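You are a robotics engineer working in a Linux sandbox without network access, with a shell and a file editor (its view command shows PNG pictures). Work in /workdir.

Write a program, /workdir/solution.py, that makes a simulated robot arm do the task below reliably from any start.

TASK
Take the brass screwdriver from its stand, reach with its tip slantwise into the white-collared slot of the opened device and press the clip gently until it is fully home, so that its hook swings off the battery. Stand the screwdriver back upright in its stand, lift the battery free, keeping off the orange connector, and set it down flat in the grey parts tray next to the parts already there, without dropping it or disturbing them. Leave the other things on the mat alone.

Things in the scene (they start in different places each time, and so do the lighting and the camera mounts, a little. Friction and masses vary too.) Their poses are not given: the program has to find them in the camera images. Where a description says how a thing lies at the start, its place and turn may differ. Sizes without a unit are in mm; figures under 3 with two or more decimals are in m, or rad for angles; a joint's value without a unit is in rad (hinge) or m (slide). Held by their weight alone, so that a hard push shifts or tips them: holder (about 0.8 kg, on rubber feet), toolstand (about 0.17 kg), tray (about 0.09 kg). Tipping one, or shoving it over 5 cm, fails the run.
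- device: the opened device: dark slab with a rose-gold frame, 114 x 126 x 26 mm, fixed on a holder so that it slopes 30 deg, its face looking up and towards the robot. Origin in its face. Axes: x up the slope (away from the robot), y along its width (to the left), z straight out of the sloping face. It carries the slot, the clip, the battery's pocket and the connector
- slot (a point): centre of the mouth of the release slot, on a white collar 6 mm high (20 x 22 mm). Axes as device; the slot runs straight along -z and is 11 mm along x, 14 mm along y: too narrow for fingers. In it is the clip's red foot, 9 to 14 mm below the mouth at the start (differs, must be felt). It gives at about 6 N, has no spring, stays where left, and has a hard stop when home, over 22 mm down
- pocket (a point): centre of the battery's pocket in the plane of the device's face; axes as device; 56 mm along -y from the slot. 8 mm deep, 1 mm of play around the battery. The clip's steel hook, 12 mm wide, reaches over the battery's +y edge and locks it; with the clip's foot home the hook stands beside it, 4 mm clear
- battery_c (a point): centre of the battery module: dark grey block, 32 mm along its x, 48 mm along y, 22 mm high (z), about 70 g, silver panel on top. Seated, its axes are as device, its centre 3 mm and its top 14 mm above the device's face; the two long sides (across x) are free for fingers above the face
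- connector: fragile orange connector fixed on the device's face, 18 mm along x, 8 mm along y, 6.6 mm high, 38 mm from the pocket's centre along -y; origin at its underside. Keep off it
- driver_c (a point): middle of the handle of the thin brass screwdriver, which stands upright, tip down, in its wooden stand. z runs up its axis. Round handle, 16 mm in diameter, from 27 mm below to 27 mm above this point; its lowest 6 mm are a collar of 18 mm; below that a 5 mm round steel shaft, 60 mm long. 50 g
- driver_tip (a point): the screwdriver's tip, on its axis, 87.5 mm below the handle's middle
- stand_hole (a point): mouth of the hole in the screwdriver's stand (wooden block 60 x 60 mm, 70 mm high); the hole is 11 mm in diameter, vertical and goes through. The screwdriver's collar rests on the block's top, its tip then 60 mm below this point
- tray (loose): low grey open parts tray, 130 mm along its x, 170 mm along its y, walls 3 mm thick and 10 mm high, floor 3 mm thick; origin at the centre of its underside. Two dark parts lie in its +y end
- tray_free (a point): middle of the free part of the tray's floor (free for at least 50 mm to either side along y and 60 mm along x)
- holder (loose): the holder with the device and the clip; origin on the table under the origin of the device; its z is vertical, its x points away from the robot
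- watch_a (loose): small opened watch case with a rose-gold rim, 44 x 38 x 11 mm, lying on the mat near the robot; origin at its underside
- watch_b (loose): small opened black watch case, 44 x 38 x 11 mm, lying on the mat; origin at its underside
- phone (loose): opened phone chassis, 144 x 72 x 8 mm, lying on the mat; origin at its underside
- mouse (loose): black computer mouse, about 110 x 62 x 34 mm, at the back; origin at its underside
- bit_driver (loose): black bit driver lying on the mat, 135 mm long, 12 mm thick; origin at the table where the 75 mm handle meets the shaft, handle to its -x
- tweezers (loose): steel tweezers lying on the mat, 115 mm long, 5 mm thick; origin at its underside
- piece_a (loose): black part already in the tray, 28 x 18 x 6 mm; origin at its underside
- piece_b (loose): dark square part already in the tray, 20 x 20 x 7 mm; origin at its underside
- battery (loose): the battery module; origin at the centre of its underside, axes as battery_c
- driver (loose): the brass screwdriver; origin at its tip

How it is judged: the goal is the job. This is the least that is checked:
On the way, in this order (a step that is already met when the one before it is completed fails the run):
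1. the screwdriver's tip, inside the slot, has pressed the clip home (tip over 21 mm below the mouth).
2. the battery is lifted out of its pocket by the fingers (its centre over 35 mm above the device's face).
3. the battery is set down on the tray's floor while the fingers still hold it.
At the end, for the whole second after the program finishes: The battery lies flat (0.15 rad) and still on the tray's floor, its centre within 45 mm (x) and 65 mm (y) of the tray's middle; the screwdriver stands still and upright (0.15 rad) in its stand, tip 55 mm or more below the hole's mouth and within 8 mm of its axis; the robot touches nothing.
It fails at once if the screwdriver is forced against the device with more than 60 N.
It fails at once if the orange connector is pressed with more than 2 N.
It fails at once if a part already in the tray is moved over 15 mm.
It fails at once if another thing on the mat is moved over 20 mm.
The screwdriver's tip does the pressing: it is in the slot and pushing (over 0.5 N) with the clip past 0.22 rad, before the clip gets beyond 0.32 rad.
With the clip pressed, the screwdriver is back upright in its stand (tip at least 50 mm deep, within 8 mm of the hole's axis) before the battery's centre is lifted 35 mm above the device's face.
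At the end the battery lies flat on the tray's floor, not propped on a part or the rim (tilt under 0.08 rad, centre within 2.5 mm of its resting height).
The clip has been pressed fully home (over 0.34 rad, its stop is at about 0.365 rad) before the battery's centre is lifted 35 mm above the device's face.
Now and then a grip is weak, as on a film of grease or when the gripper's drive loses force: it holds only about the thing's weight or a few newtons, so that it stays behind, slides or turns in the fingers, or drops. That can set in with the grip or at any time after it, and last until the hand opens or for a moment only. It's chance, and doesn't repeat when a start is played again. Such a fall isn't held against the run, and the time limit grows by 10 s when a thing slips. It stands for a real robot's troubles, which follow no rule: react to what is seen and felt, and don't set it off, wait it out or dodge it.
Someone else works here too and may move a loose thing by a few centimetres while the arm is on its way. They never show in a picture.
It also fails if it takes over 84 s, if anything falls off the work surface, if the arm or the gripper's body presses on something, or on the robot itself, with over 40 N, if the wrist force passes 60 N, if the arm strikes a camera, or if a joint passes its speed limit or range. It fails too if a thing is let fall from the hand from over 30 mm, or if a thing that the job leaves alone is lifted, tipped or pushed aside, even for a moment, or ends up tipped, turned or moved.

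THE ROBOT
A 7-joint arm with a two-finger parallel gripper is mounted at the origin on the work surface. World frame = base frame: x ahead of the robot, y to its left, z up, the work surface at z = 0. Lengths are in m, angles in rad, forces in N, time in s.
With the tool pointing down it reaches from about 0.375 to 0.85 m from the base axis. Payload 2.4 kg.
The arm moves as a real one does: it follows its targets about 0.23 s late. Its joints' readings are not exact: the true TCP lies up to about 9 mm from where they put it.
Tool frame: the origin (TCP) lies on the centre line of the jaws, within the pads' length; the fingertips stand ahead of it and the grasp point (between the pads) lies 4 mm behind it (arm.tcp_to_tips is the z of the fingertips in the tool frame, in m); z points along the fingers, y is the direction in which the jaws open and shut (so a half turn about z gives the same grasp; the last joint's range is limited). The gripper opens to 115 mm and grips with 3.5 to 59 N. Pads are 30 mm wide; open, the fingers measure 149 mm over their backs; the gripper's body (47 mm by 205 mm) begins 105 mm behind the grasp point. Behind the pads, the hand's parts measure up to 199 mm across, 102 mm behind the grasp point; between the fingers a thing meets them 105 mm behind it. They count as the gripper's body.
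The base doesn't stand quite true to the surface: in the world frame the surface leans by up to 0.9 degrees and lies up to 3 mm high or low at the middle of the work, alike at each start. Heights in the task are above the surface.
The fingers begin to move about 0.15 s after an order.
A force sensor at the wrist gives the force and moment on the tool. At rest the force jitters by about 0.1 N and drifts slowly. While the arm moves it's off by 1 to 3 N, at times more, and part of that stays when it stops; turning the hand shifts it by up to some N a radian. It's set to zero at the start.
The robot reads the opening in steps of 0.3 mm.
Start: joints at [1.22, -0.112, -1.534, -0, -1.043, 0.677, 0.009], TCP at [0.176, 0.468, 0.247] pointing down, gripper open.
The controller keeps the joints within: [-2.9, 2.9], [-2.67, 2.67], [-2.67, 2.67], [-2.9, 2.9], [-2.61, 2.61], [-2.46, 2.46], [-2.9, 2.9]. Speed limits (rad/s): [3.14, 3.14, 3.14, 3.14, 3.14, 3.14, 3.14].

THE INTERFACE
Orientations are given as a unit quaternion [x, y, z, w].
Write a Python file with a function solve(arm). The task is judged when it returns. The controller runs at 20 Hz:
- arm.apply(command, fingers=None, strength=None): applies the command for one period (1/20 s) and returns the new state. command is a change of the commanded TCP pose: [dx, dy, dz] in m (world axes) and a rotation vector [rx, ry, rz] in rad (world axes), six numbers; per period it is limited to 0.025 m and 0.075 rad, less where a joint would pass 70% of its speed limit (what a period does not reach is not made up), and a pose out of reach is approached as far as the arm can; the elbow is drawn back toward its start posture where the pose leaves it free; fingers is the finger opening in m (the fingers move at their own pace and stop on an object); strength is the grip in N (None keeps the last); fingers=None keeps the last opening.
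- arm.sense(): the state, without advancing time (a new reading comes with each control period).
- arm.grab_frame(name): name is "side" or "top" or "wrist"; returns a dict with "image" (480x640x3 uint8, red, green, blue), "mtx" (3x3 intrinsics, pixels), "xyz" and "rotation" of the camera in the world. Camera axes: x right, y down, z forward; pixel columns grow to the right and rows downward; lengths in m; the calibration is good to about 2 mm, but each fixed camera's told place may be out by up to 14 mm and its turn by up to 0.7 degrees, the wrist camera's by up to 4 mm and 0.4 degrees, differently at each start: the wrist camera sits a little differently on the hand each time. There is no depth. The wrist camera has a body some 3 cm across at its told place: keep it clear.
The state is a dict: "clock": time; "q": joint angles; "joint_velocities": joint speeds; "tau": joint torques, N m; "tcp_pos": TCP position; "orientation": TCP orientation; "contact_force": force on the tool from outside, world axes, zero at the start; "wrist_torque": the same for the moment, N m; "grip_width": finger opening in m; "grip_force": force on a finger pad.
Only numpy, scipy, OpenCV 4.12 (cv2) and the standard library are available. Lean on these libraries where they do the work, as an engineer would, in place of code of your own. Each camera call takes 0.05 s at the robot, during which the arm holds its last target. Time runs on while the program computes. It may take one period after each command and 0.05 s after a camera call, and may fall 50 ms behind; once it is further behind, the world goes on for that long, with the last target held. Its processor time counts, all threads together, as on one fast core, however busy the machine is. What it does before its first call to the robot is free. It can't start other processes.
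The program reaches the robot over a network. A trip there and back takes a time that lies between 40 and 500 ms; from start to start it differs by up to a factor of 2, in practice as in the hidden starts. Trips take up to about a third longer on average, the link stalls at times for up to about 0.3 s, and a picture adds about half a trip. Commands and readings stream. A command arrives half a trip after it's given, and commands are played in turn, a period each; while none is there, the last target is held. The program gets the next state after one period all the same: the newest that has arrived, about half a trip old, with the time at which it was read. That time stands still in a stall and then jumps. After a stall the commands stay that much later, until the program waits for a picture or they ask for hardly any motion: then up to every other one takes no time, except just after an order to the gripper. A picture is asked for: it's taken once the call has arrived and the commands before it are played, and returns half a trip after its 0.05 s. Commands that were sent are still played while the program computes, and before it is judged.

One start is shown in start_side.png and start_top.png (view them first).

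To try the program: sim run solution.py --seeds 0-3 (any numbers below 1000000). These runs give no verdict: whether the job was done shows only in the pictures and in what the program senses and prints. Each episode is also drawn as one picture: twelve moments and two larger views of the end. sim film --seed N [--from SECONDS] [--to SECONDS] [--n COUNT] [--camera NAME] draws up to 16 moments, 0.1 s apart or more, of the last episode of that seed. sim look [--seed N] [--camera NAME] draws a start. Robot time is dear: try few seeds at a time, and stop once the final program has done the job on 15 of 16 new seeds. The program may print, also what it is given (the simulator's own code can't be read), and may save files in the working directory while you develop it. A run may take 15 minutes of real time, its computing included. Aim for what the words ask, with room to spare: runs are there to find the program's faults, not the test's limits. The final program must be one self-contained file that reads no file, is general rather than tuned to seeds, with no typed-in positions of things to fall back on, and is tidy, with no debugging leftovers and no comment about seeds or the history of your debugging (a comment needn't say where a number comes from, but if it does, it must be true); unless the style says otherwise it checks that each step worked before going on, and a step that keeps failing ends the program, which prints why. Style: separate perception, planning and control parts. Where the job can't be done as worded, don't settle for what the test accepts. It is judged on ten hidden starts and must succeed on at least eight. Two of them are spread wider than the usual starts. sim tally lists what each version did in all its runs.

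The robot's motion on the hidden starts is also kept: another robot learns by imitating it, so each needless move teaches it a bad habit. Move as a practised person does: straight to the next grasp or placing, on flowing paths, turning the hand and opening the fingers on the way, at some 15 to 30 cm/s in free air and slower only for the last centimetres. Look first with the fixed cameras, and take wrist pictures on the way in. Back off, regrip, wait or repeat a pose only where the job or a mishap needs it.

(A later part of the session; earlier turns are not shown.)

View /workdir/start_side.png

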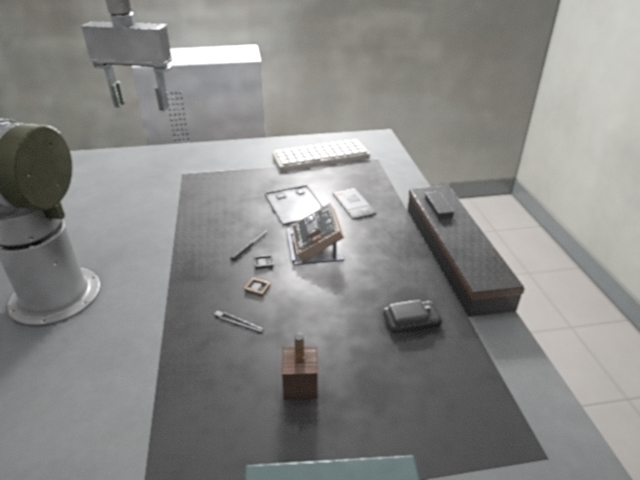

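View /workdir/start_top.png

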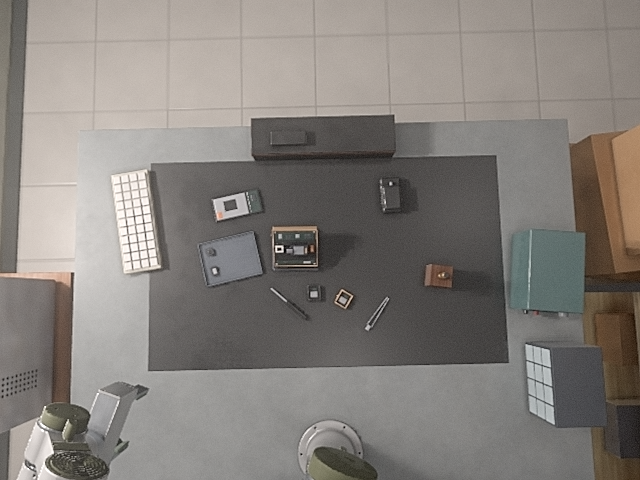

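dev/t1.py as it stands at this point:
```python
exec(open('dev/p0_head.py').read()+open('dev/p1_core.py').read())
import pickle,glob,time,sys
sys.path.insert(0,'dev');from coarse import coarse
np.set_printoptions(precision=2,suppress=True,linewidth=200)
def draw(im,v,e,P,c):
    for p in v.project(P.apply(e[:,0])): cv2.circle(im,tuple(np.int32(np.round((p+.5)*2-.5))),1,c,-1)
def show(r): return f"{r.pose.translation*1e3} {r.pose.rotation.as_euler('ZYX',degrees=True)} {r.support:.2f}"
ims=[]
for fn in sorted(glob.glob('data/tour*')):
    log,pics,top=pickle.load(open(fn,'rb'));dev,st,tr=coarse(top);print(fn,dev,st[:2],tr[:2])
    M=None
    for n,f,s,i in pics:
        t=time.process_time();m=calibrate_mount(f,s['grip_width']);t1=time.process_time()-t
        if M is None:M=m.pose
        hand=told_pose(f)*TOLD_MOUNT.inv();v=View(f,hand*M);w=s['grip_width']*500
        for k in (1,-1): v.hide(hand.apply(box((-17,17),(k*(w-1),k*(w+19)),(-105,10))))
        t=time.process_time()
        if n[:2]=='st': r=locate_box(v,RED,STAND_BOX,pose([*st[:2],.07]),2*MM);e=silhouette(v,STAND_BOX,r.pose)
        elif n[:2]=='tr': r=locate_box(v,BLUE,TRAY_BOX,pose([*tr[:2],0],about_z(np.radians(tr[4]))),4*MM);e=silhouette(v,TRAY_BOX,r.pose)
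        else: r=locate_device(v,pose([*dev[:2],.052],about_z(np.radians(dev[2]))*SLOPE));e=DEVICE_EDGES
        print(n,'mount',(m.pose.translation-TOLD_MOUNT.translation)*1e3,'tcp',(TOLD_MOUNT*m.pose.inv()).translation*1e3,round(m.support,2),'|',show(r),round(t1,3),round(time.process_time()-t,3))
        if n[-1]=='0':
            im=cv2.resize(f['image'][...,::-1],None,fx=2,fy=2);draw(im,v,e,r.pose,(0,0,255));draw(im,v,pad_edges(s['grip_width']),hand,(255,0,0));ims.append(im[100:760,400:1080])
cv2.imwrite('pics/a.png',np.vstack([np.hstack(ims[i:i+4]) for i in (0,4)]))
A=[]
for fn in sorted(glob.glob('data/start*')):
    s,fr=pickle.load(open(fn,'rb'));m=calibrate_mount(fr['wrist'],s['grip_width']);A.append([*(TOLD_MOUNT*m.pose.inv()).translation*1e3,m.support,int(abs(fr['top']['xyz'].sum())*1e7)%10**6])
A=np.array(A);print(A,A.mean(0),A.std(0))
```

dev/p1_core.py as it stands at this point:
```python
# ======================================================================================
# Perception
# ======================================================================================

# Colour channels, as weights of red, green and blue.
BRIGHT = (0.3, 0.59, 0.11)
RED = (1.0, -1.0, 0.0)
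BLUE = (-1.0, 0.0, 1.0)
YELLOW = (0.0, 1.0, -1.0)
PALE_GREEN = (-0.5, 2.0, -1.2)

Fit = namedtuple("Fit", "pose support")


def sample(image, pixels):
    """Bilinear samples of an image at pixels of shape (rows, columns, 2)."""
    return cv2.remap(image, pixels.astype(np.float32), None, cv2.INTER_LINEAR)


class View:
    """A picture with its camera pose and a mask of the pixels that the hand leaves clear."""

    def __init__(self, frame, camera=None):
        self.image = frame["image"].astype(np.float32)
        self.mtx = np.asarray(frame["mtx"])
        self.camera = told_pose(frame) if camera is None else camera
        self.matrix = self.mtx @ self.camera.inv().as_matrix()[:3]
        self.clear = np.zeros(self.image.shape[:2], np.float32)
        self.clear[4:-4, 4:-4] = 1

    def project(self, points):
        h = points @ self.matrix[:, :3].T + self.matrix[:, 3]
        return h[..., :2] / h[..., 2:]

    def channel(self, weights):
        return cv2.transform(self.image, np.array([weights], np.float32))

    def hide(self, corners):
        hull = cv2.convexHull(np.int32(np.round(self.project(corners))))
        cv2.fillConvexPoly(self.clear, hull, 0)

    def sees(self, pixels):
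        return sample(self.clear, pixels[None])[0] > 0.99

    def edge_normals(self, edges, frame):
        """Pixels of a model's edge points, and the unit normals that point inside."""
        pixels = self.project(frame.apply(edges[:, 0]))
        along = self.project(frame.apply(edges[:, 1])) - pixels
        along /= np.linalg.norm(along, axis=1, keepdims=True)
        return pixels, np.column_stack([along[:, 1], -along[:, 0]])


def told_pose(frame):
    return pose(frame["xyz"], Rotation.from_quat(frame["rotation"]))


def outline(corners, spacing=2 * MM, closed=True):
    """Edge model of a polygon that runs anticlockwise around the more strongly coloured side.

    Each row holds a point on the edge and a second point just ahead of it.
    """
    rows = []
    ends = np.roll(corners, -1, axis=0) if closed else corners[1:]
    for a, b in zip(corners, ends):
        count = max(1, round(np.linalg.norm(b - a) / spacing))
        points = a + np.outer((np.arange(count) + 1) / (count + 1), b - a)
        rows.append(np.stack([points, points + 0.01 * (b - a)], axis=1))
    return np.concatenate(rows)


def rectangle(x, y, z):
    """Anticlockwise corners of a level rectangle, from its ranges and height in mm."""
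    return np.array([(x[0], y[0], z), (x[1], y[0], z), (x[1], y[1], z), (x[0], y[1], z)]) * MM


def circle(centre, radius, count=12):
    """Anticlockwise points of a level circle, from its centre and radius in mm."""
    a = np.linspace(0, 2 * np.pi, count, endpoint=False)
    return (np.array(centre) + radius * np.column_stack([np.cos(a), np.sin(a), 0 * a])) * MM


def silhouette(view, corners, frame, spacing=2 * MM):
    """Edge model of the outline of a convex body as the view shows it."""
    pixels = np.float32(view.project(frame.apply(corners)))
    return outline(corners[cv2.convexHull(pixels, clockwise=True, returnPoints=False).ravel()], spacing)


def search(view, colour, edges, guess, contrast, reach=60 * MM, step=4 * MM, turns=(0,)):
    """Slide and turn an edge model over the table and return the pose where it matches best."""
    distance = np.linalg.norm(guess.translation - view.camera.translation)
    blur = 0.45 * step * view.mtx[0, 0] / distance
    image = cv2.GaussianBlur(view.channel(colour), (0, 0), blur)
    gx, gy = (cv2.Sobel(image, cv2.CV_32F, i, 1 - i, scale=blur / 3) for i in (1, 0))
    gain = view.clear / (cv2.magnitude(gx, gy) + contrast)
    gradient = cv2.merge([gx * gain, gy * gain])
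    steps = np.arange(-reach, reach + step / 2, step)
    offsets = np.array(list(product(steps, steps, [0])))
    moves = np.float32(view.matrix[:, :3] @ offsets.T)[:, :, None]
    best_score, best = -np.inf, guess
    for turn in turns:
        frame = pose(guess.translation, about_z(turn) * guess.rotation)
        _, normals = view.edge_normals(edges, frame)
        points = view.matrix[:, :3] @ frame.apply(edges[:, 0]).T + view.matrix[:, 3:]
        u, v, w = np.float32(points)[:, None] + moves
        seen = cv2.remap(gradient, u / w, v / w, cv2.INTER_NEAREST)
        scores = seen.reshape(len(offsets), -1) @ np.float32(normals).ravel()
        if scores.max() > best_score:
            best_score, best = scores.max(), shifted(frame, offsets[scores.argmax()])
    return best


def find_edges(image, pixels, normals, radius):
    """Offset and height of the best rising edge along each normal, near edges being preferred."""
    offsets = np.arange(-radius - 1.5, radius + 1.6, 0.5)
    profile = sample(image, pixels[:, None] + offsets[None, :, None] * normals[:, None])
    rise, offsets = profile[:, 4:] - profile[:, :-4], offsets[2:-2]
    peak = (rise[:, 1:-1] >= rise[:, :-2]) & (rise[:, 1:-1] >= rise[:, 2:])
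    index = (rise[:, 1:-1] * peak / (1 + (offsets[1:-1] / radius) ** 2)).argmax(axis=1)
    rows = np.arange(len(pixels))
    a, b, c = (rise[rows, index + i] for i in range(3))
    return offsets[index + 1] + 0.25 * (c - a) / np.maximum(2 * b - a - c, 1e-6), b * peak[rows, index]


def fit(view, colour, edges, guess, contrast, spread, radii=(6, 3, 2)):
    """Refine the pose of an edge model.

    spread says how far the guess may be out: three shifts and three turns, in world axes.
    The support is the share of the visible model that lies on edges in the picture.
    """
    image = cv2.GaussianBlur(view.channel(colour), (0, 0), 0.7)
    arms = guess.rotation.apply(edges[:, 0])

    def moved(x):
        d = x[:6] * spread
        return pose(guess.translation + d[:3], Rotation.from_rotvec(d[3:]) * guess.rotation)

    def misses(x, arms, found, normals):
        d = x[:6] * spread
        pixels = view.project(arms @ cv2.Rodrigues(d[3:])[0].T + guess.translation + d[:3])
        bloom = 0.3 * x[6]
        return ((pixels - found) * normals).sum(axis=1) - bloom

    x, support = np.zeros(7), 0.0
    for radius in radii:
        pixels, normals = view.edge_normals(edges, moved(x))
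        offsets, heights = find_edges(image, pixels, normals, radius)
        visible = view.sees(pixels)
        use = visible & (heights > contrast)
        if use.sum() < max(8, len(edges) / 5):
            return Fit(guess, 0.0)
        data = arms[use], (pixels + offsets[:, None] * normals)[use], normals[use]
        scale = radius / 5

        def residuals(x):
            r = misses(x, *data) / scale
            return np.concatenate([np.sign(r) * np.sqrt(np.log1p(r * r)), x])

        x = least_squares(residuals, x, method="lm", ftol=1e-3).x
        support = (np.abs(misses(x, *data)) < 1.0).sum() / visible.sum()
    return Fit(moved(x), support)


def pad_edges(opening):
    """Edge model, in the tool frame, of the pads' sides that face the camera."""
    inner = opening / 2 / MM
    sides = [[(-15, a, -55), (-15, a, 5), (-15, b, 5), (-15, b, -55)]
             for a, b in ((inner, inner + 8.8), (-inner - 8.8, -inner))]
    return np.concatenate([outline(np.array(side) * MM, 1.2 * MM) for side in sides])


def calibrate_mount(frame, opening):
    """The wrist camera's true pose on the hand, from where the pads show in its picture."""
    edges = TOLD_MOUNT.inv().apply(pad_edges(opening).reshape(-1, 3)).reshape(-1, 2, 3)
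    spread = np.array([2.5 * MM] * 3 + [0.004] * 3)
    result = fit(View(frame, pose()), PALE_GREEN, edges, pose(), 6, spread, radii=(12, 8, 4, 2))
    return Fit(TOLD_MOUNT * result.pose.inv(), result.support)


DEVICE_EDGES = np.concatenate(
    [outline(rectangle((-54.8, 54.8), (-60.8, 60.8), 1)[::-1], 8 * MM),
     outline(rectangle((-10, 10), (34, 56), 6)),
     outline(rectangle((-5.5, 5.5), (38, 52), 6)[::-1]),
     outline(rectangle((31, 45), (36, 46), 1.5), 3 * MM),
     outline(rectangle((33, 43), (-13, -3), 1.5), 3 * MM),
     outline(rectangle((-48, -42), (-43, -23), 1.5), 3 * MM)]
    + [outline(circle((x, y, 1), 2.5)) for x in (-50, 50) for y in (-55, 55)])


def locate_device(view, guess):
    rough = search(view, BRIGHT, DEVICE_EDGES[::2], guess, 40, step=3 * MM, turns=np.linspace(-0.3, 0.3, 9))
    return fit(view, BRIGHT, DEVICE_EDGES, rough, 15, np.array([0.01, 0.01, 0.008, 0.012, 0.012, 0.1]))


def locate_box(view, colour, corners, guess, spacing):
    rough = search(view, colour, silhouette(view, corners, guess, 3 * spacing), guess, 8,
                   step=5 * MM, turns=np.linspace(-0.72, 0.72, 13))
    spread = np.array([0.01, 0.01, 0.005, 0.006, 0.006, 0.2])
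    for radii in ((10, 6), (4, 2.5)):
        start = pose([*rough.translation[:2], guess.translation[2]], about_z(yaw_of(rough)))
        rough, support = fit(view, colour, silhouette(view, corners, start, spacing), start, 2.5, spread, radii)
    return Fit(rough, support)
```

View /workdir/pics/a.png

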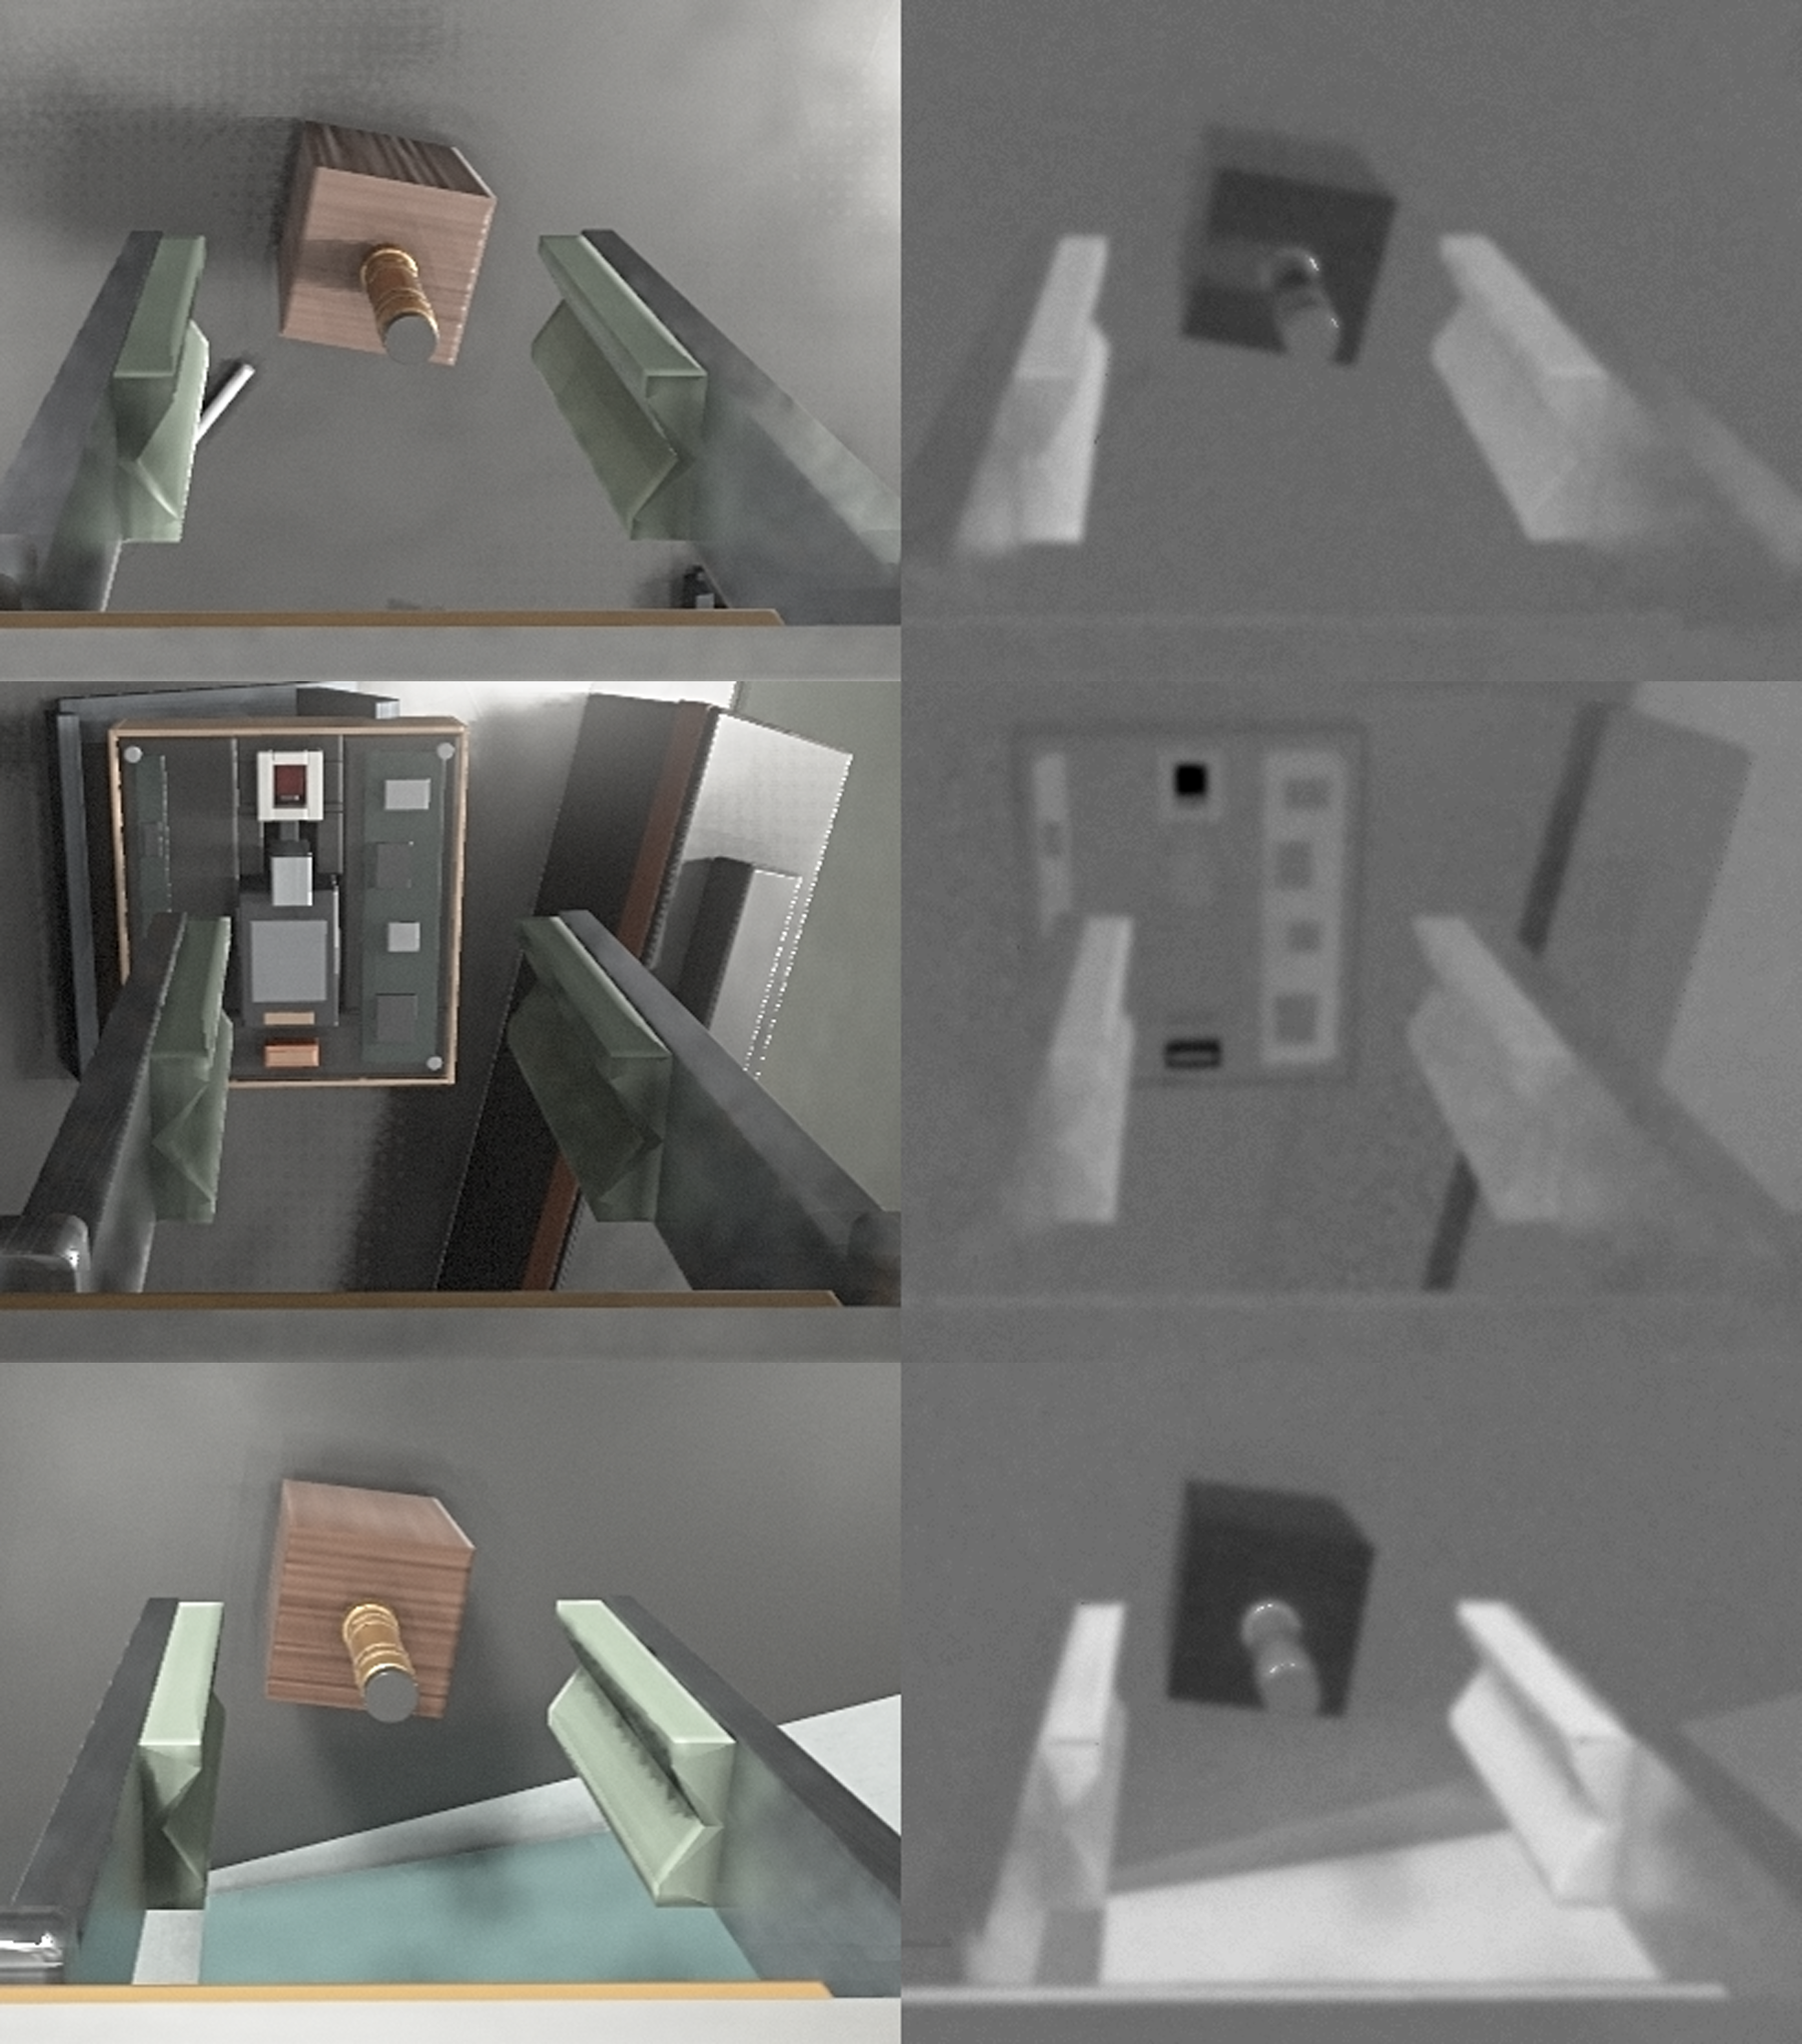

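```bash
cd /workdir; python3 - <<'E'
s=open('dev/p1_core.py').read()
s=s.replace("PALE_GREEN = (-0.5, 2.0, -1.2)\n","GREEN = (-0.5, 1.0, -0.5)\nANY_CHANGE = None\n")
s=s.replace("""        return cv2.transform(self.image, np.array([weights], np.float32))""","""        if weights is ANY_CHANGE:
            return self.image
        return cv2.GaussianBlur(cv2.transform(self.image, np.array([weights], np.float32)), (0, 0), 0.7)""")
s=s.replace("image = cv2.GaussianBlur(view.channel(colour), (0, 0), 0.7)","image = view.channel(colour)")
s=s.replace('''"""Offset and height of the best rising edge along each normal, near edges being preferred."""''','''"""Offset and height of the best edge along each normal, near edges being preferred.

    In a single channel the edge must rise; in a colour image any change counts.
    """''')
s=s.replace("offsets[2:-2]\n","offsets[2:-2]\n    if rise.ndim == 3:\n        rise = np.linalg.norm(rise, axis=2)\n")
s=s[:s.index("def pad_edges")]
open('dev/p1_core.py','w').write(s)
E
cat > dev/t2.py <<'E'
exec(open('dev/p0_head.py').read()+open('dev/p1_core.py').read())
import pickle,glob,time,sys
np.set_printoptions(precision=2,suppress=True,linewidth=200)
def pad_edges(opening,g,full=True):
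    a=opening/2/MM+g[0];b=a+g[1];zt,zb=g[2:4];X=15
    out=[]
    def seg(p,q,n,side):
        p=np.array(p)*[1,side,1]*MM;q=np.array(q)*[1,side,1]*MM
        if side<0:p,q=q,p
        pts=p+np.outer((np.arange(n)+1)/(n+1),q-p);out.append(np.stack([pts,pts+.01*(q-p)],1))
    for side in (1,-1):
        seg((-X,a,zt),(-X,b,zt),8,side);seg((-X,b,zt),(-X,b,zb),20,side);seg((X,b,zb),(X,a,zb),8,side);seg((X,a,zb),(X,a,zt),20,side)
        if full: seg((-X,b,zb),(-X,a,zb),8,side);seg((-X,a,zb),(-X,a,zt),20,side)
    return TOLD_MOUNT.inv().apply(np.concatenate(out).reshape(-1,3)).reshape(-1,2,3)
D=[]
for fn in sorted(glob.glob('data/start*')):
    s,fr=pickle.load(open(fn,'rb'));D.append((int(abs(fr['top']['xyz'].sum())*1e7)%10**6,fr['wrist'],s['grip_width']))
for fn in sorted(glob.glob('data/tour*')):
    log,pics,top=pickle.load(open(fn,'rb'))
    D+=[(int(fn[10:-4]),f,s['grip_width']) for n,f,s,i in pics if n[-1]=='1']
keys=sorted({d[0] for d in D});spread=np.array([2.5*MM]*3+[0.004]*3)
g=np.array([-.3,8.8,5,-55.])
for it in range(2):
    obs=[];X=np.zeros((len(keys),6));rows=[]
    for k,f,w in D:
        v=View(f,pose())
        r=fit(v,GREEN,pad_edges(w,g,False),pose(),1.2,spread,(14,8,4))
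        e=pad_edges(w,g);r2=fit(v,ANY_CHANGE,e,r.pose,10,spread,(2.5,1.5))
        px,n=v.edge_normals(e,r2.pose);o,h=find_edges(v.image,px,n,1.5);u=h>10
        obs.append((keys.index(k),v,w,u,(px+o[:,None]*n)[u],n[u]));X[keys.index(k)]=np.r_[r2.pose.translation,r2.pose.rotation.as_rotvec()]/spread
        tc=lambda r:(TOLD_MOUNT*r.pose*TOLD_MOUNT.inv()).translation*1e3
        rows.append([k,w*1e3,*tc(r),r.support,*tc(r2),r2.support])
    def res(x):
        X=x[4:].reshape(-1,6);out=[X.ravel()*.7];c={}
        for i,v,w,u,p,n in obs:
            if w not in c:c[w]=pad_edges(w,x[:4])[:,0]
            d=X[i]*spread;out.append(((v.project(c[w][u]@cv2.Rodrigues(d[3:])[0].T+d[:3])-p)*n).sum(1))
        return np.concatenate(out)
    sol=least_squares(res,np.r_[g,X.ravel()],loss='soft_l1',f_scale=.4,max_nfev=12);g=sol.x[:4];print(g,np.median(abs(sol.fun)),(sol.x[4:].reshape(-1,6)*spread).mean(0)*1e3,(sol.x[4:].reshape(-1,6)*spread).std(0)*1e3)
A=np.array(sorted(rows));print(A);print(np.array(rows)[:24].mean(0))
# straightness of the body edge
f=D[24][1];v=View(f,pose());u=np.arange(10,640,40.);px=np.c_[u,0*u+458];o,h=find_edges(v.channel((0,0,1)),px,np.tile([0,1.],(len(u),1)),8);print(o-np.polyval(np.polyfit(u,o,1),u))
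E
OMP_NUM_THREADS=1 python3 dev/t2.py
```

```text
[ -0.13   8.91   4.86 -54.42] 0.30214662698667333 [ 0.65  0.42  2.91 -0.7   0.93  1.15] [1.43 1.65 1.76 2.46 2.9  2.99]
[ -0.08   8.96   4.65 -53.96] 0.31330227948592915 [ 0.91  1.43  2.63  4.32 -0.17  1.32] [1.5  1.94 1.73 4.24 3.36 2.83]
[[ 16754.      115.44      2.17      1.66      4.55      0.82      2.35      1.68      4.79      0.62]
 [ 24253.      115.44      1.28     -1.41     -0.68      0.68      2.07     -1.62      0.57      0.71]
 [ 51230.      115.44      1.76     -1.82      1.78      0.85      2.06     -1.34      2.6       0.64]
 [ 58852.      115.44      1.22      0.28      1.91      0.64      2.14      0.17      3.28      0.64]
 [ 62986.        8.06      2.73     -2.15      4.98      0.74      1.54     -1.59      3.71      0.86]
 [ 62986.       31.98      1.28     -1.38      2.85      0.78      1.18     -1.36      2.67      0.79]
 [ 62986.       60.06      1.67     -0.95      3.2       0.73      0.63     -1.06      1.6       0.85]
 [ 62986.       69.94      1.39     -0.63      2.8       0.69      0.75     -1.04      2.15      0.71]
 [ 62986.      115.44     -0.16     -0.95      0.83      0.88      0.81     -1.08      2.29      0.66]
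 [ 68459.      115.44     -2.32     -0.49     -0.58      0.62     -2.06     -0.39      0.21      0.53]
 [114529.        8.06      4.61     -2.37      5.62      0.68      4.82     -2.33      6.19      0.85]
 [114529.       31.98      3.51     -1.88      3.33      0.72      4.23     -2.03      4.71      0.89]
 [114529.       60.06      4.64     -1.56      5.26      0.73      3.79     -1.75      4.29      0.79]
 [114529.       69.94      2.58     -1.47      2.96      0.76      3.39     -1.55      4.5       0.62]
 [114529.      115.44      3.05     -1.61      3.17      0.81      3.88     -1.87      4.29      0.72]
 [142537.      115.44      0.1      -3.21      0.66      0.88      0.35     -2.67      1.41      0.67]
 [149381.      115.44     -1.25     -1.34      1.5       0.79     -0.39     -1.44      2.98      0.66]
 [311518.      115.44      0.17     -1.        1.26      0.82      0.94     -1.23      2.31      0.66]
 [328111.      115.44      0.28      0.03      1.57      0.78      1.26     -0.05      3.1       0.68]
 [334071.      115.44      1.19     -1.75      3.64      0.75      1.1      -1.76      3.35      0.67]
 [539370.      115.44     -0.71     -1.06      5.92      0.83      0.14     -1.15      7.24      0.67]
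 [560246.      115.44      2.44     -0.48      0.7       0.81      2.59      0.01      0.75      0.62]
 [643536.        8.06      4.57     -2.81      5.33      0.75      3.95     -2.49      4.88      0.85]
 [643536.       31.98      3.14     -2.43      2.84      0.76      3.63     -2.35      4.02      0.68]
 [643536.       60.06      3.49     -1.9       3.58      0.8       2.94     -2.03      2.26      0.84]
 [643536.       69.94      2.46     -1.91     -0.11      0.58      2.48     -2.        0.99      0.72]
 [643536.      115.44      2.36     -1.9       1.77      0.62      2.52     -1.91      2.06      0.57]
 [656809.        8.06      3.39      1.15      4.76      0.77      3.38      1.21      4.95      0.87]
 [656809.       31.98      2.55      1.38      3.05      0.9       2.52      1.31      3.41      0.88]
 [656809.       60.06      2.04      1.56      2.45      0.96      2.42      1.54      3.02      0.85]
 [656809.       69.94      1.41      1.84      1.32      0.97      2.25      1.61      2.76      0.76]
 [656809.      115.44      1.72      1.77      1.86      0.87      1.66      1.5       1.27      0.7 ]
 [707958.      115.44      2.94     -1.39      0.75      0.8       3.27     -1.74      1.31      0.62]
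 [753500.      115.44      3.33     -2.43      3.99      0.78      4.07     -2.6       5.04      0.65]
 [787427.      115.44     -2.69     -1.99      4.23      0.91     -2.4      -1.47      4.89      0.62]
 [838134.      115.44     -0.97     -0.44      0.39      0.84     -0.67     -0.22      0.53      0.67]
 [862526.      115.44      1.09     -1.96      0.58      0.46      1.06     -2.19      0.92      0.68]
 [932073.      115.44     -0.15      2.66     -0.04      0.81      0.07      3.37     -0.01      0.64]
 [949253.      115.44     -0.07     -2.68      1.7       0.92      0.73     -2.88      3.04      0.66]
 [999496.      115.44      0.88      1.13      2.37      0.89      1.75      1.        4.14      0.64]]
[453875.38    115.44      0.74     -0.85      1.83      0.79      1.22     -0.83      2.6       0.65]
[-0.16 -0.34 -0.26  0.26  0.2   0.09  0.02 -0.14  0.33  0.23  0.2   0.16  0.06 -0.02 -0.25 -0.38]
```

```bash
cd /workdir; cat > dev/p2_things.py <<'E'
def pad_edges(opening, silhouette_only):
    """Edge model of both pads, in the frame of the wrist camera at its told mount."""
    inner, tip, heel = opening / 2 / MM, 7.6, -51.5
    outer = inner + 8.8
    chains = [[(-15, inner, tip), (-15, outer, tip), (-15, outer, heel)],
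              [(15, outer, heel), (15, inner, heel), (15, inner, tip)]]
    if not silhouette_only:
        chains.append([(-15, outer, heel), (-15, inner, heel), (-15, inner, tip)])
    edges = np.concatenate([outline(np.array(chain[i:i + 2]) * MM, spacing, closed=False)
                            for chain in chains for i, spacing in enumerate((1 * MM, 3 * MM))])
    edges = np.concatenate([edges, edges[:, ::-1] * (1, -1, 1)])
    return TOLD_MOUNT.inv().apply(edges.reshape(-1, 3)).reshape(edges.shape)


def calibrate_mount(frame, opening):
    """The wrist camera's true pose on the hand, from where the open pads show in its picture."""
    view, spread = View(frame, pose()), np.array([2.5 * MM] * 3 + [0.004] * 3)
    rough = fit(view, GREEN, pad_edges(opening, True), pose(), 1.2, spread, (14, 8, 4))
    fine = fit(view, ANY_CHANGE, pad_edges(opening, False), rough.pose, 10, spread, (2.5, 1.5))
    return Fit(TOLD_MOUNT * fine.pose.inv(), min(rough.support, fine.support))


def wrist_view(frame, mount, opening):
    """The view of a wrist picture, with the hand masked, and the hand's pose when it was taken."""
    hand = told_pose(frame) * TOLD_MOUNT.inv()
    view = View(frame, hand * mount)
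    half = opening / 2 / MM
    for side in (1, -1):
        view.hide(hand.apply(box((-17, 17), (side * (half - 1), side * (half + 18)), (-105, 9))))
    view.hide(hand.apply(box((-24, 24), (-103, 103), (-125, -104))))
    return view, hand


# The frame's inner edge, the collar, the slot's mouth, three bright chips and four screws.
DEVICE_EDGES = np.concatenate(
    [outline(rectangle((-54.8, 54.8), (-60.8, 60.8), 1)[::-1], 8 * MM),
     outline(rectangle((-10, 10), (34, 56), 6)),
     outline(rectangle((-5.5, 5.5), (38, 52), 6)[::-1]),
     outline(rectangle((31, 45), (36, 46), 1.5), 3 * MM),
     outline(rectangle((33, 43), (-13, -3), 1.5), 3 * MM),
     outline(rectangle((-48, -42), (-43, -23), 1.5), 3 * MM)]
    + [outline(circle((x, y, 1), 2.5)) for x in (-50, 50) for y in (-55, 55)])


def locate_device(view, guess):
    rough = search(view, BRIGHT, DEVICE_EDGES[::2], guess, 40, step=3 * MM, turns=np.linspace(-0.3, 0.3, 9))
    return fit(view, BRIGHT, DEVICE_EDGES, rough, 12, np.array([0.01, 0.01, 0.008, 0.012, 0.012, 0.1]))


BOX_SPREAD = np.array([0.01, 0.01, 0.005, 0.006, 0.006, 0.2])


def locate_box(view, colour, corners, guess, spacing):
    """Pose of a coloured box that stands on the table."""
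    rough = search(view, colour, silhouette(view, corners, guess, 3 * spacing), guess, 8,
                   step=5 * MM, turns=np.linspace(-0.72, 0.72, 13))
    for radii in ((10, 6), (4, 2.5)):
        start = pose([*rough.translation[:2], guess.translation[2]], about_z(yaw_of(rough)))
        rough, support = fit(view, colour, silhouette(view, corners, start, spacing), start, 2.5, BOX_SPREAD, radii)
    return Fit(rough, support)


def locate_stand(view, guess):
    """Pose of the mouth of the stand's hole."""
    rough = locate_box(view, RED, STAND_BOX, guess, 2 * MM)
    if rough.support < 0.35:
        return rough
    top = outline(rectangle((-30, 30), (-30, 30), 0))
    return fit(view, ANY_CHANGE, top, rough.pose, 10, BOX_SPREAD, (2.5, 1.5))


def locate_tray(view, guess):
    return locate_box(view, BLUE, TRAY_BOX, guess, 4 * MM)


class TableMap:
    """A picture redrawn from above on a level plane: columns along x, rows along y."""

    CORNER, SIZE, CELL = np.array([0.22, -0.58]), (280, 464), 2.5 * MM

    def __init__(self, view, height):
        self.height = height
        plane = np.array([[self.CELL, 0, self.CORNER[0]], [0, self.CELL, self.CORNER[1]], [0, 0, height], [0, 0, 1]])
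        image = cv2.warpPerspective(view.image, view.matrix @ plane, self.SIZE,
                                    flags=cv2.INTER_LINEAR | cv2.WARP_INVERSE_MAP)
        grey = np.median(image[::4, ::4].reshape(-1, 3), axis=0)
        self.image = image * (grey.mean() / grey)

    def warmth(self, blur):
        red, _, blue = cv2.split(cv2.GaussianBlur(self.image, (0, 0), blur))
        return (red - blue) / (red + blue + 20)

    def pose(self, cell, degrees):
        return pose([*(self.CORNER + self.CELL * np.array(cell)), self.height], about_z(np.radians(degrees)))

    def find_rectangle(self, mask, size, name):
        """Pose of the filled patch that is most like a rectangle of this size."""
        best_misfit, best = 1.0, None
        for contour in cv2.findContours(np.uint8(mask), cv2.RETR_EXTERNAL, cv2.CHAIN_APPROX_SIMPLE)[0]:
            centre, (a, b), angle = cv2.minAreaRect(contour)
            if a > b:
                a, b, angle = b, a, angle - 90
            x, y, w, h = cv2.boundingRect(contour)
            filled = mask[y:y + h, x:x + w].sum() / max(a * b, 1)
            misfit = np.abs(np.array([a, b]) * self.CELL / size - 1).sum() + 1.5 * max(0, 0.95 - filled)
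            if misfit < best_misfit:
                best_misfit, best = misfit, self.pose(centre, angle)
        if best is None:
            raise Failure(f"the top camera does not show the {name}")
        return best


def survey(view):
    """Rough poses of the stand, the device and the tray in the top camera's view."""
    table = TableMap(view, STAND_HEIGHT)
    wood = cv2.morphologyEx(np.uint8(table.warmth(1) > 0.07), cv2.MORPH_OPEN, np.ones((5, 5)))
    stand = table.find_rectangle(wood, (0.064, 0.072), "stand")

    table = TableMap(view, DEVICE_HEIGHT)
    gold = np.clip(table.warmth(0.8), 0, 0.12)
    matches = []
    for angle in range(-42, 43, 6):
        ring = np.zeros((75, 75), np.float32)
        corners = cv2.boxPoints(((37, 37), (0.102 / table.CELL, 0.124 / table.CELL), angle))
        cv2.polylines(ring, [np.int32(corners * 16)], True, 1, 2, shift=4)
        _, score, _, corner = cv2.minMaxLoc(cv2.matchTemplate(gold, ring / ring.sum(), cv2.TM_CCOEFF))
        matches.append((score, angle, corner))
    score, angle, corner = max(matches)
    if score < 0.015:
        raise Failure("the top camera does not show the device")
    device = table.pose(np.add(corner, 37), angle) * pose(rotation=SLOPE)

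    table = TableMap(view, 0)
    tray = table.find_rectangle(table.warmth(1.6) < -0.03, (0.132, 0.172), "tray")
    return stand, device, tray


E
cat > dev/p3_plan.py <<'E'
# ======================================================================================
# Planning
# ======================================================================================

FAST, NEAR, SLOW, FEEL = 0.28, 0.12, 0.035, 0.012
ACCELERATION = 0.8
TURN_ARM = 0.22  # a turn counts as the way that a point this far from its axis goes

# The hand over a thing's frame: fingers along -z, jaws along x, the camera on the +y side.
HAND_DOWN = Rotation.from_matrix([[0, -1, 0], [-1, 0, 0], [0, 0, -1]])

# A straight stretch of a path; the corner at its end is rounded over the length `blend`.
Leg = namedtuple("Leg", "pose speed blend", defaults=(FAST, 0.0))


def hand_over(frame, height):
    """Hand pose with the TCP at a height on the frame's z axis."""
    return frame * pose(height * UP, HAND_DOWN)


def level(frame, yaw):
    """An upright frame with the given yaw at the same place."""
    return pose(frame.translation, about_z(yaw))


def plan_path(start, legs):
    """Hand poses, one per period, along the legs, within their speeds and the acceleration."""
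    def coordinates(frame):
        return np.r_[frame.translation, TURN_ARM * (frame.rotation * start.rotation.inv()).as_rotvec()]

    knots = [coordinates(start)] + [coordinates(leg.pose) for leg in legs]
    points, limits = [knots[0][None]], [[0.0]]

    def add_curve(control, end, speed):
        begin = points[-1][-1]
        length = np.linalg.norm(control - begin) + np.linalg.norm(end - control)
        if length > 1e-6:
            u = np.linspace(0, 1, int(length / MM) + 3)[1:, None]
            points.append((1 - u) ** 2 * begin + 2 * u * (1 - u) * control + u ** 2 * end)
            limits.append(np.full(len(u), speed))

    for leg, before, corner, after in zip(legs, knots, knots[1:], knots[2:] + knots[-1:]):
        entry, leave = (corner + (k - corner) * min(0.5, leg.blend / max(np.linalg.norm(k - corner), 1e-9))
                        for k in (before, after))
        add_curve((points[-1][-1] + entry) / 2, entry, leg.speed)
        add_curve(corner, leave, leg.speed)
    if len(points) == 1:
        return []

    points, speed = np.concatenate(points), np.concatenate(limits)
    steps = np.maximum(np.linalg.norm(np.diff(points, axis=0), axis=1), 1e-9)
    bend = np.linalg.norm(np.diff(np.diff(points, axis=0) / steps[:, None], axis=0), axis=1) / steps[1:]
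    speed[1:-1] = np.minimum(speed[1:-1], np.sqrt(1.5 * ACCELERATION / np.maximum(bend, 1e-6)))
    speed[-1] = 0
    gain = 2 * ACCELERATION * np.r_[0, np.cumsum(steps)]
    rising = np.minimum.accumulate(speed ** 2 - gain) + gain
    falling = np.minimum.accumulate((speed ** 2 + gain)[::-1])[::-1] - gain
    speed = np.sqrt(np.maximum(np.minimum(rising, falling), 1e-10))
    times = np.r_[0, np.cumsum(2 * steps / (speed[1:] + speed[:-1]))]
    ticks = np.linspace(0, times[-1], int(np.ceil(times[-1] / PERIOD)) + 1)[1:]
    path = np.column_stack([np.interp(ticks, times, column) for column in points.T])
    return pose(path[:, :3], Rotation.from_rotvec(path[:, 3:] / TURN_ARM) * start.rotation)


E
cat > dev/p4_ctl.py <<'E'
# ======================================================================================
# Control
# ======================================================================================

class Controller:
    """Streams hand poses to the arm, and keeps track of the target that they add up to."""

    def __init__(self, arm):
        self.arm = arm
        self.state = arm.sense()
        upright = Rotation.align_vectors([-UP], [axis(self.hand, 2)])[0]
        self.target = pose(START_TARGET, upright * self.hand.rotation)
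        self.fingers = self.strength = None

    @property
    def hand(self):
        return pose(self.state["tcp_pos"], Rotation.from_quat(self.state["orientation"]))

    @property
    def force(self):
        return np.asarray(self.state["contact_force"])

    @property
    def opening(self):
        return self.state["grip_width"]

    def picture(self, camera):
        frame = self.arm.grab_frame(camera)
        self.state = self.arm.sense()
        return frame

    def step(self, target):
        turn = target.rotation * self.target.rotation.inv()
        command = np.r_[target.translation - self.target.translation, turn.as_rotvec()]
        self.state = self.arm.apply(command, self.fingers, self.strength)
        self.target, self.fingers, self.strength = target, None, None

    def move(self, *legs, until=None):
        """Follow the legs; returns True if the condition `until` cut the move short."""
        for target in plan_path(self.target, legs):
            self.step(target)
            if until is not None and until():
                return True
        return False

    def wait(self, until, seconds):
        """Hold the target until the condition is met; returns False if it is not in time."""
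        for _ in range(round(seconds / PERIOD)):
            if until():
                return True
            self.step(self.target)
        return until()

    def within(self, distance):
        return np.linalg.norm(self.hand.translation - self.target.translation) < distance

    def set_fingers(self, opening, strength=None):
        self.fingers, self.strength = opening, strength

    def grip(self, strength):
        self.set_fingers(0.0, strength)
        self.wait(lambda: self.state["grip_force"] > 0.7 * strength, 1.2)

    def release(self, opening):
        held = self.opening
        self.set_fingers(opening)
        self.wait(lambda: self.opening > held + 3 * MM, 1.5)


E
cat > dev/p5_job.py <<'E'
def solve(arm):
    c=Controller(arm)
    stand,device,tray=survey(View(c.picture('top')))
    yaw=yaw_of(device)
    def sh(n,r): print(round(c.state['clock'],2),n,(r.pose.translation*1e3).round(1),r.pose.rotation.as_euler('ZYX',degrees=True).round(1),round(r.support,2));return r.pose
    c.set_fingers(0.08)
    c.move(Leg(hand_over(level(stand,yaw),0.092)))
    f=c.picture('wrist');mount=sh('mount',calibrate_mount(f,c.opening))
    v,hand=wrist_view(f,mount,c.opening);stand=sh('stand',locate_stand(v,stand))
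    hole=level(stand,yaw)
    c.set_fingers(0.03)
    c.move(Leg(hand_over(hole,0.066),FAST,0.012),Leg(hand_over(hole,0.017),NEAR))
    c.grip(40);print('w',c.opening)
    L=0.0775
    c.move(Leg(hand_over(hole,0.145),FAST,0.035),Leg(hand_over(device*SLOT,L+0.08),FAST,0.05),Leg(hand_over(device*SLOT,L+0.04)))
    v,hand=wrist_view(c.picture('wrist'),mount,c.opening);device=sh('device',locate_device(v,device))
    slot=device*SLOT;n=axis(slot,2);f0=c.force
    hit=c.move(Leg(hand_over(slot,L+0.018),NEAR,0.01),Leg(hand_over(slot,L+0.006),NEAR),Leg(hand_over(slot,L-0.007),SLOW),Leg(hand_over(slot,L-0.036),FEEL),until=lambda:(c.force-f0)@n>13)
    print('hit',hit,slot.inv().apply(c.hand.apply([0,0,L]))*1e3)
    c.move(Leg(hand_over(slot,L+0.005),NEAR),Leg(hand_over(slot,L+0.08),FAST,0.04),Leg(hand_over(hole,L+0.07),FAST,0.05),Leg(hand_over(hole,L+0.035)))
    v,hand=wrist_view(c.picture('wrist'),mount,c.opening);stand=sh('stand',locate_stand(v,stand));hole=level(stand,yaw);f0=c.force
    hit=c.move(Leg(hand_over(hole,L+0.016),NEAR,0.01),Leg(hand_over(hole,L+0.005),NEAR),Leg(hand_over(hole,L-0.008),SLOW),Leg(hand_over(hole,L-0.054),NEAR),Leg(hand_over(hole,L-0.068),FEEL),until=lambda:(c.force-f0)[2]>4)
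    print('hit',hit,hole.inv().apply(c.hand.apply([0,0,L]))*1e3)
    c.release(0.06)
    bat=device*SEATED_BATTERY
    c.move(Leg(hand_over(hole,0.11),FAST,0.035),Leg(hand_over(bat,0.10),FAST,0.05),Leg(hand_over(bat,0.055)))
    v,hand=wrist_view(c.picture('wrist'),mount,c.opening);device=sh('device',locate_device(v,device));bat=device*SEATED_BATTERY
    c.set_fingers(0.046)
    c.move(Leg(hand_over(bat,0.03),NEAR,0.01),Leg(hand_over(bat,0.0085),0.07))
    c.grip(30);print('w',c.opening)
    spot=level(tray*TRAY_FREE,yaw)
    c.move(Leg(hand_over(bat,0.022),0.06),Leg(hand_over(bat,0.09),FAST,0.04),Leg(hand_over(spot,0.12),FAST,0.06),Leg(hand_over(spot,0.06)))
    v,hand=wrist_view(c.picture('wrist'),mount,c.opening);tray=sh('tray',locate_tray(v,tray));spot=level(tray*TRAY_FREE,yaw);f0=c.force
    hit=c.move(Leg(hand_over(spot,0.04),NEAR,0.01),Leg(hand_over(spot,0.025),NEAR),Leg(hand_over(spot,0.008),FEEL),until=lambda:(c.force-f0)[2]>4)
    print('hit',hit,spot.inv().apply(c.hand.translation)*1e3,c.opening)
    c.release(0.05)
    c.move(Leg(hand_over(spot,0.08)))
    c.picture('wrist')
E
cat > dev/spy.py <<'E'

_solve=solve
def solve(arm):
    import pickle,traceback
    class Spy:
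        tcp_to_tips=arm.tcp_to_tips
        log=[];pics=[];p=START_TARGET.copy()
        def sense(s): return arm.sense()
        def apply(s,c,fingers=None,strength=None):
            r=arm.apply(c,fingers,strength);s.p=s.p+c[:3];s.log.append((s.p,fingers,r));return r
        def grab_frame(s,n):
            f=arm.grab_frame(n);s.pics.append((n,f,arm.sense(),len(s.log)));return f
    s=Spy()
    try: _solve(s)
    except Exception: print(traceback.format_exc())
    finally:
        k=int(abs(s.pics[0][1]['xyz'].sum())*1e7)%10**6;print('key',k)
        pickle.dump((s.log,s.pics),open(f'/workdir/data/run_{k}.pkl','wb'))
E
cat > dev/mk.sh <<'E'
cd /workdir; cat dev/p[0-9]_*.py > solution.py; cat solution.py dev/spy.py > dev/try.py
E
sh dev/mk.sh; cat > dev/t3.py <<'E'
exec(open('solution.py').read())
import pickle,glob,time
np.set_printoptions(precision=3,suppress=True,linewidth=200)
for fn in sorted(glob.glob('data/start*')):
    s,fr=pickle.load(open(fn,'rb'));t=time.process_time();r=survey(View(fr['top']));print(*[np.r_[p.translation[:2],yaw_of(p)] for p in r],round(time.process_time()-t,3))
print(len(list(plan_path(pose(),[Leg(pose([0,0,.1]),.2,.03),Leg(pose([.2,0,.1]))]))))
E
OMP_NUM_THREADS=1 python3 dev/t3.py && sim run dev/try.py --seeds 0-1
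```

```text
[0.566 0.291 0.245] [ 0.575  0.133 -0.209] [ 0.544 -0.352 -0.069] 0.084
[ 0.553 -0.19   0.142] [ 0.713 -0.107 -0.209] [0.565 0.334 0.105] 0.051
[ 0.62   0.203 -0.142] [ 0.633 -0.042 -0.209] [ 0.634 -0.279  0.298] 0.053
[0.633 0.264 0.   ] [ 0.568  0.035 -0.209] [ 0.433 -0.18  -0.077] 0.077
[ 0.621 -0.224 -0.142] [ 0.552 -0.037  0.   ] [0.435 0.272 0.219] 0.073
[ 0.593  0.31  -0.142] [ 0.64  -0.045 -0.209] [ 0.427 -0.176  0.04 ] 0.069
[ 0.495  0.208 -0.395] [ 0.593 -0.03   0.105] [ 0.522 -0.376  0.204] 0.074
[ 0.522  0.309 -0.381] [ 0.688 -0.03   0.209] [ 0.48  -0.184  0.   ] 0.057
[0.516 0.348 0.   ] [ 0.633  0.073 -0.209] [ 0.457 -0.359 -0.105] 0.066
[0.424 0.271 0.165] [ 0.608  0.    -0.105] [ 0.503 -0.218  0.339] 0.05
[ 0.413 -0.329 -0.197] [ 0.64  -0.082  0.105] [ 0.468  0.22  -0.057] 0.066
[0.496 0.23  0.111] [ 0.64   0.03  -0.105] [ 0.574 -0.258 -0.322] 0.066
[0.558 0.236 0.197] [ 0.647  0.07  -0.209] [ 0.604 -0.251 -0.337] 0.064
[0.443 0.36  0.   ] [ 0.515  0.035 -0.209] [ 0.433 -0.273  0.205] 0.066
[ 0.521 -0.309 -0.245] [ 0.633  0.083 -0.105] [0.411 0.357 0.225] 0.067
[0.561 0.351 0.   ] [ 0.705 -0.06  -0.209] [ 0.492 -0.333 -0.029] 0.066
[ 0.588 -0.224  0.322] [ 0.655  0.053 -0.105] [0.526 0.257 0.214] 0.066
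[0.415 0.301 0.   ] [0.675 0.125 0.209] [ 0.595 -0.293 -0.029] 0.065
[ 0.501 -0.396 -0.381] [ 0.69   0.06  -0.314] [ 0.506  0.351 -0.228] 0.065
[ 0.595 -0.265  0.   ] [ 0.517 -0.09   0.   ] [0.489 0.33  0.329] 0.065
[ 0.471 -0.337 -0.245] [ 0.547 -0.047 -0.209] [0.442 0.177 0.093] 0.065
[0.464 0.253 0.291] [ 0.55   0.065 -0.209] [ 0.474 -0.27   0.271] 0.063
[ 0.539 -0.232  1.228] [0.645 0.02  0.209] [0.615 0.306 0.197] 0.064
[0.557 0.416 0.   ] [ 0.532  0.055 -0.209] [ 0.591 -0.349  0.095] 0.064
31
seed 0: ran (29.15 s, 0.28 s of it while the program computed)
  peaks (forces smoothed over 0.04 s; joint_speed as a share of its limit): {'wrist_N': 21.56, 'joint_speed': 0.29}
  printed:
    4.26 mount [ -84.4   23.2 -183.5] [-89.8   0.3 -15. ] 0.67
    4.26 stand [ 487.1 -405.4   61.5] [-22.3   0.8   0. ] 0.73
    w 0.015079999999999998
    8.98 device [673.8  55.5  48.8] [-16.6 -29.2  -1. ] 0.84
    hit True [  3.17948971   2.20492102 -29.99203574]
    15.66 stand [ 483.4 -401.7   63.1] [-22.8   0.8   0.3] 0.91
    hit True [  0.14641789  -0.26901438 -60.46565513]
    21.22 device [677.4  55.4  47.6] [-18.3 -29.2  -0.9] 0.99
    w 0.03172
    25.04 tray [490.6 340.1  -4.2] [-13.2   0.4  -0.9] 0.92
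    hit True [ 0.32596553  0.62201409 21.29022813] 0.03172
    key 643536
seed 1: ran (23.29 s, 0.05 s of it while the program computed)
  peaks (forces smoothed over 0.04 s; joint_speed as a share of its limit): {'wrist_N': 18.23, 'joint_speed': 0.31}
  printed:
    1.94 mount [ -83.3   18.8 -184. ] [-89.7   0.2 -14.9] 0.76
    1.94 stand [423.5 277.4  63.4] [ 1.4  1.8 -1.3] 0.91
    w 0.015079999999999998
    5.32 device [677.4  95.8  46.1] [ 15.2 -29.1  -0.1] 0.98
    hit True [  3.54245078  -1.08579932 -31.38952242]
    10.89 stand [422.1 277.7  59.4] [ 1.4  1.  -0.6] 0.8
    hit True [  0.25710053   0.0707485  -55.10423304]
    15.22 device [682.8  98.3  45.9] [ 12.7 -28.9  -0.1] 1.0
    w 0.03172
    19.07 tray [ 598.  -314.2   -0. ] [-2.1  0.   0. ] 0.63
    hit True [ 0.27404875 -0.40338788 14.02575274] 0.03172
    key 656809
seed 0 drawn, picture: /workdir/pics/film_30_0.png
seed 1 drawn, picture: /workdir/pics/film_30_1.png
2 run
```

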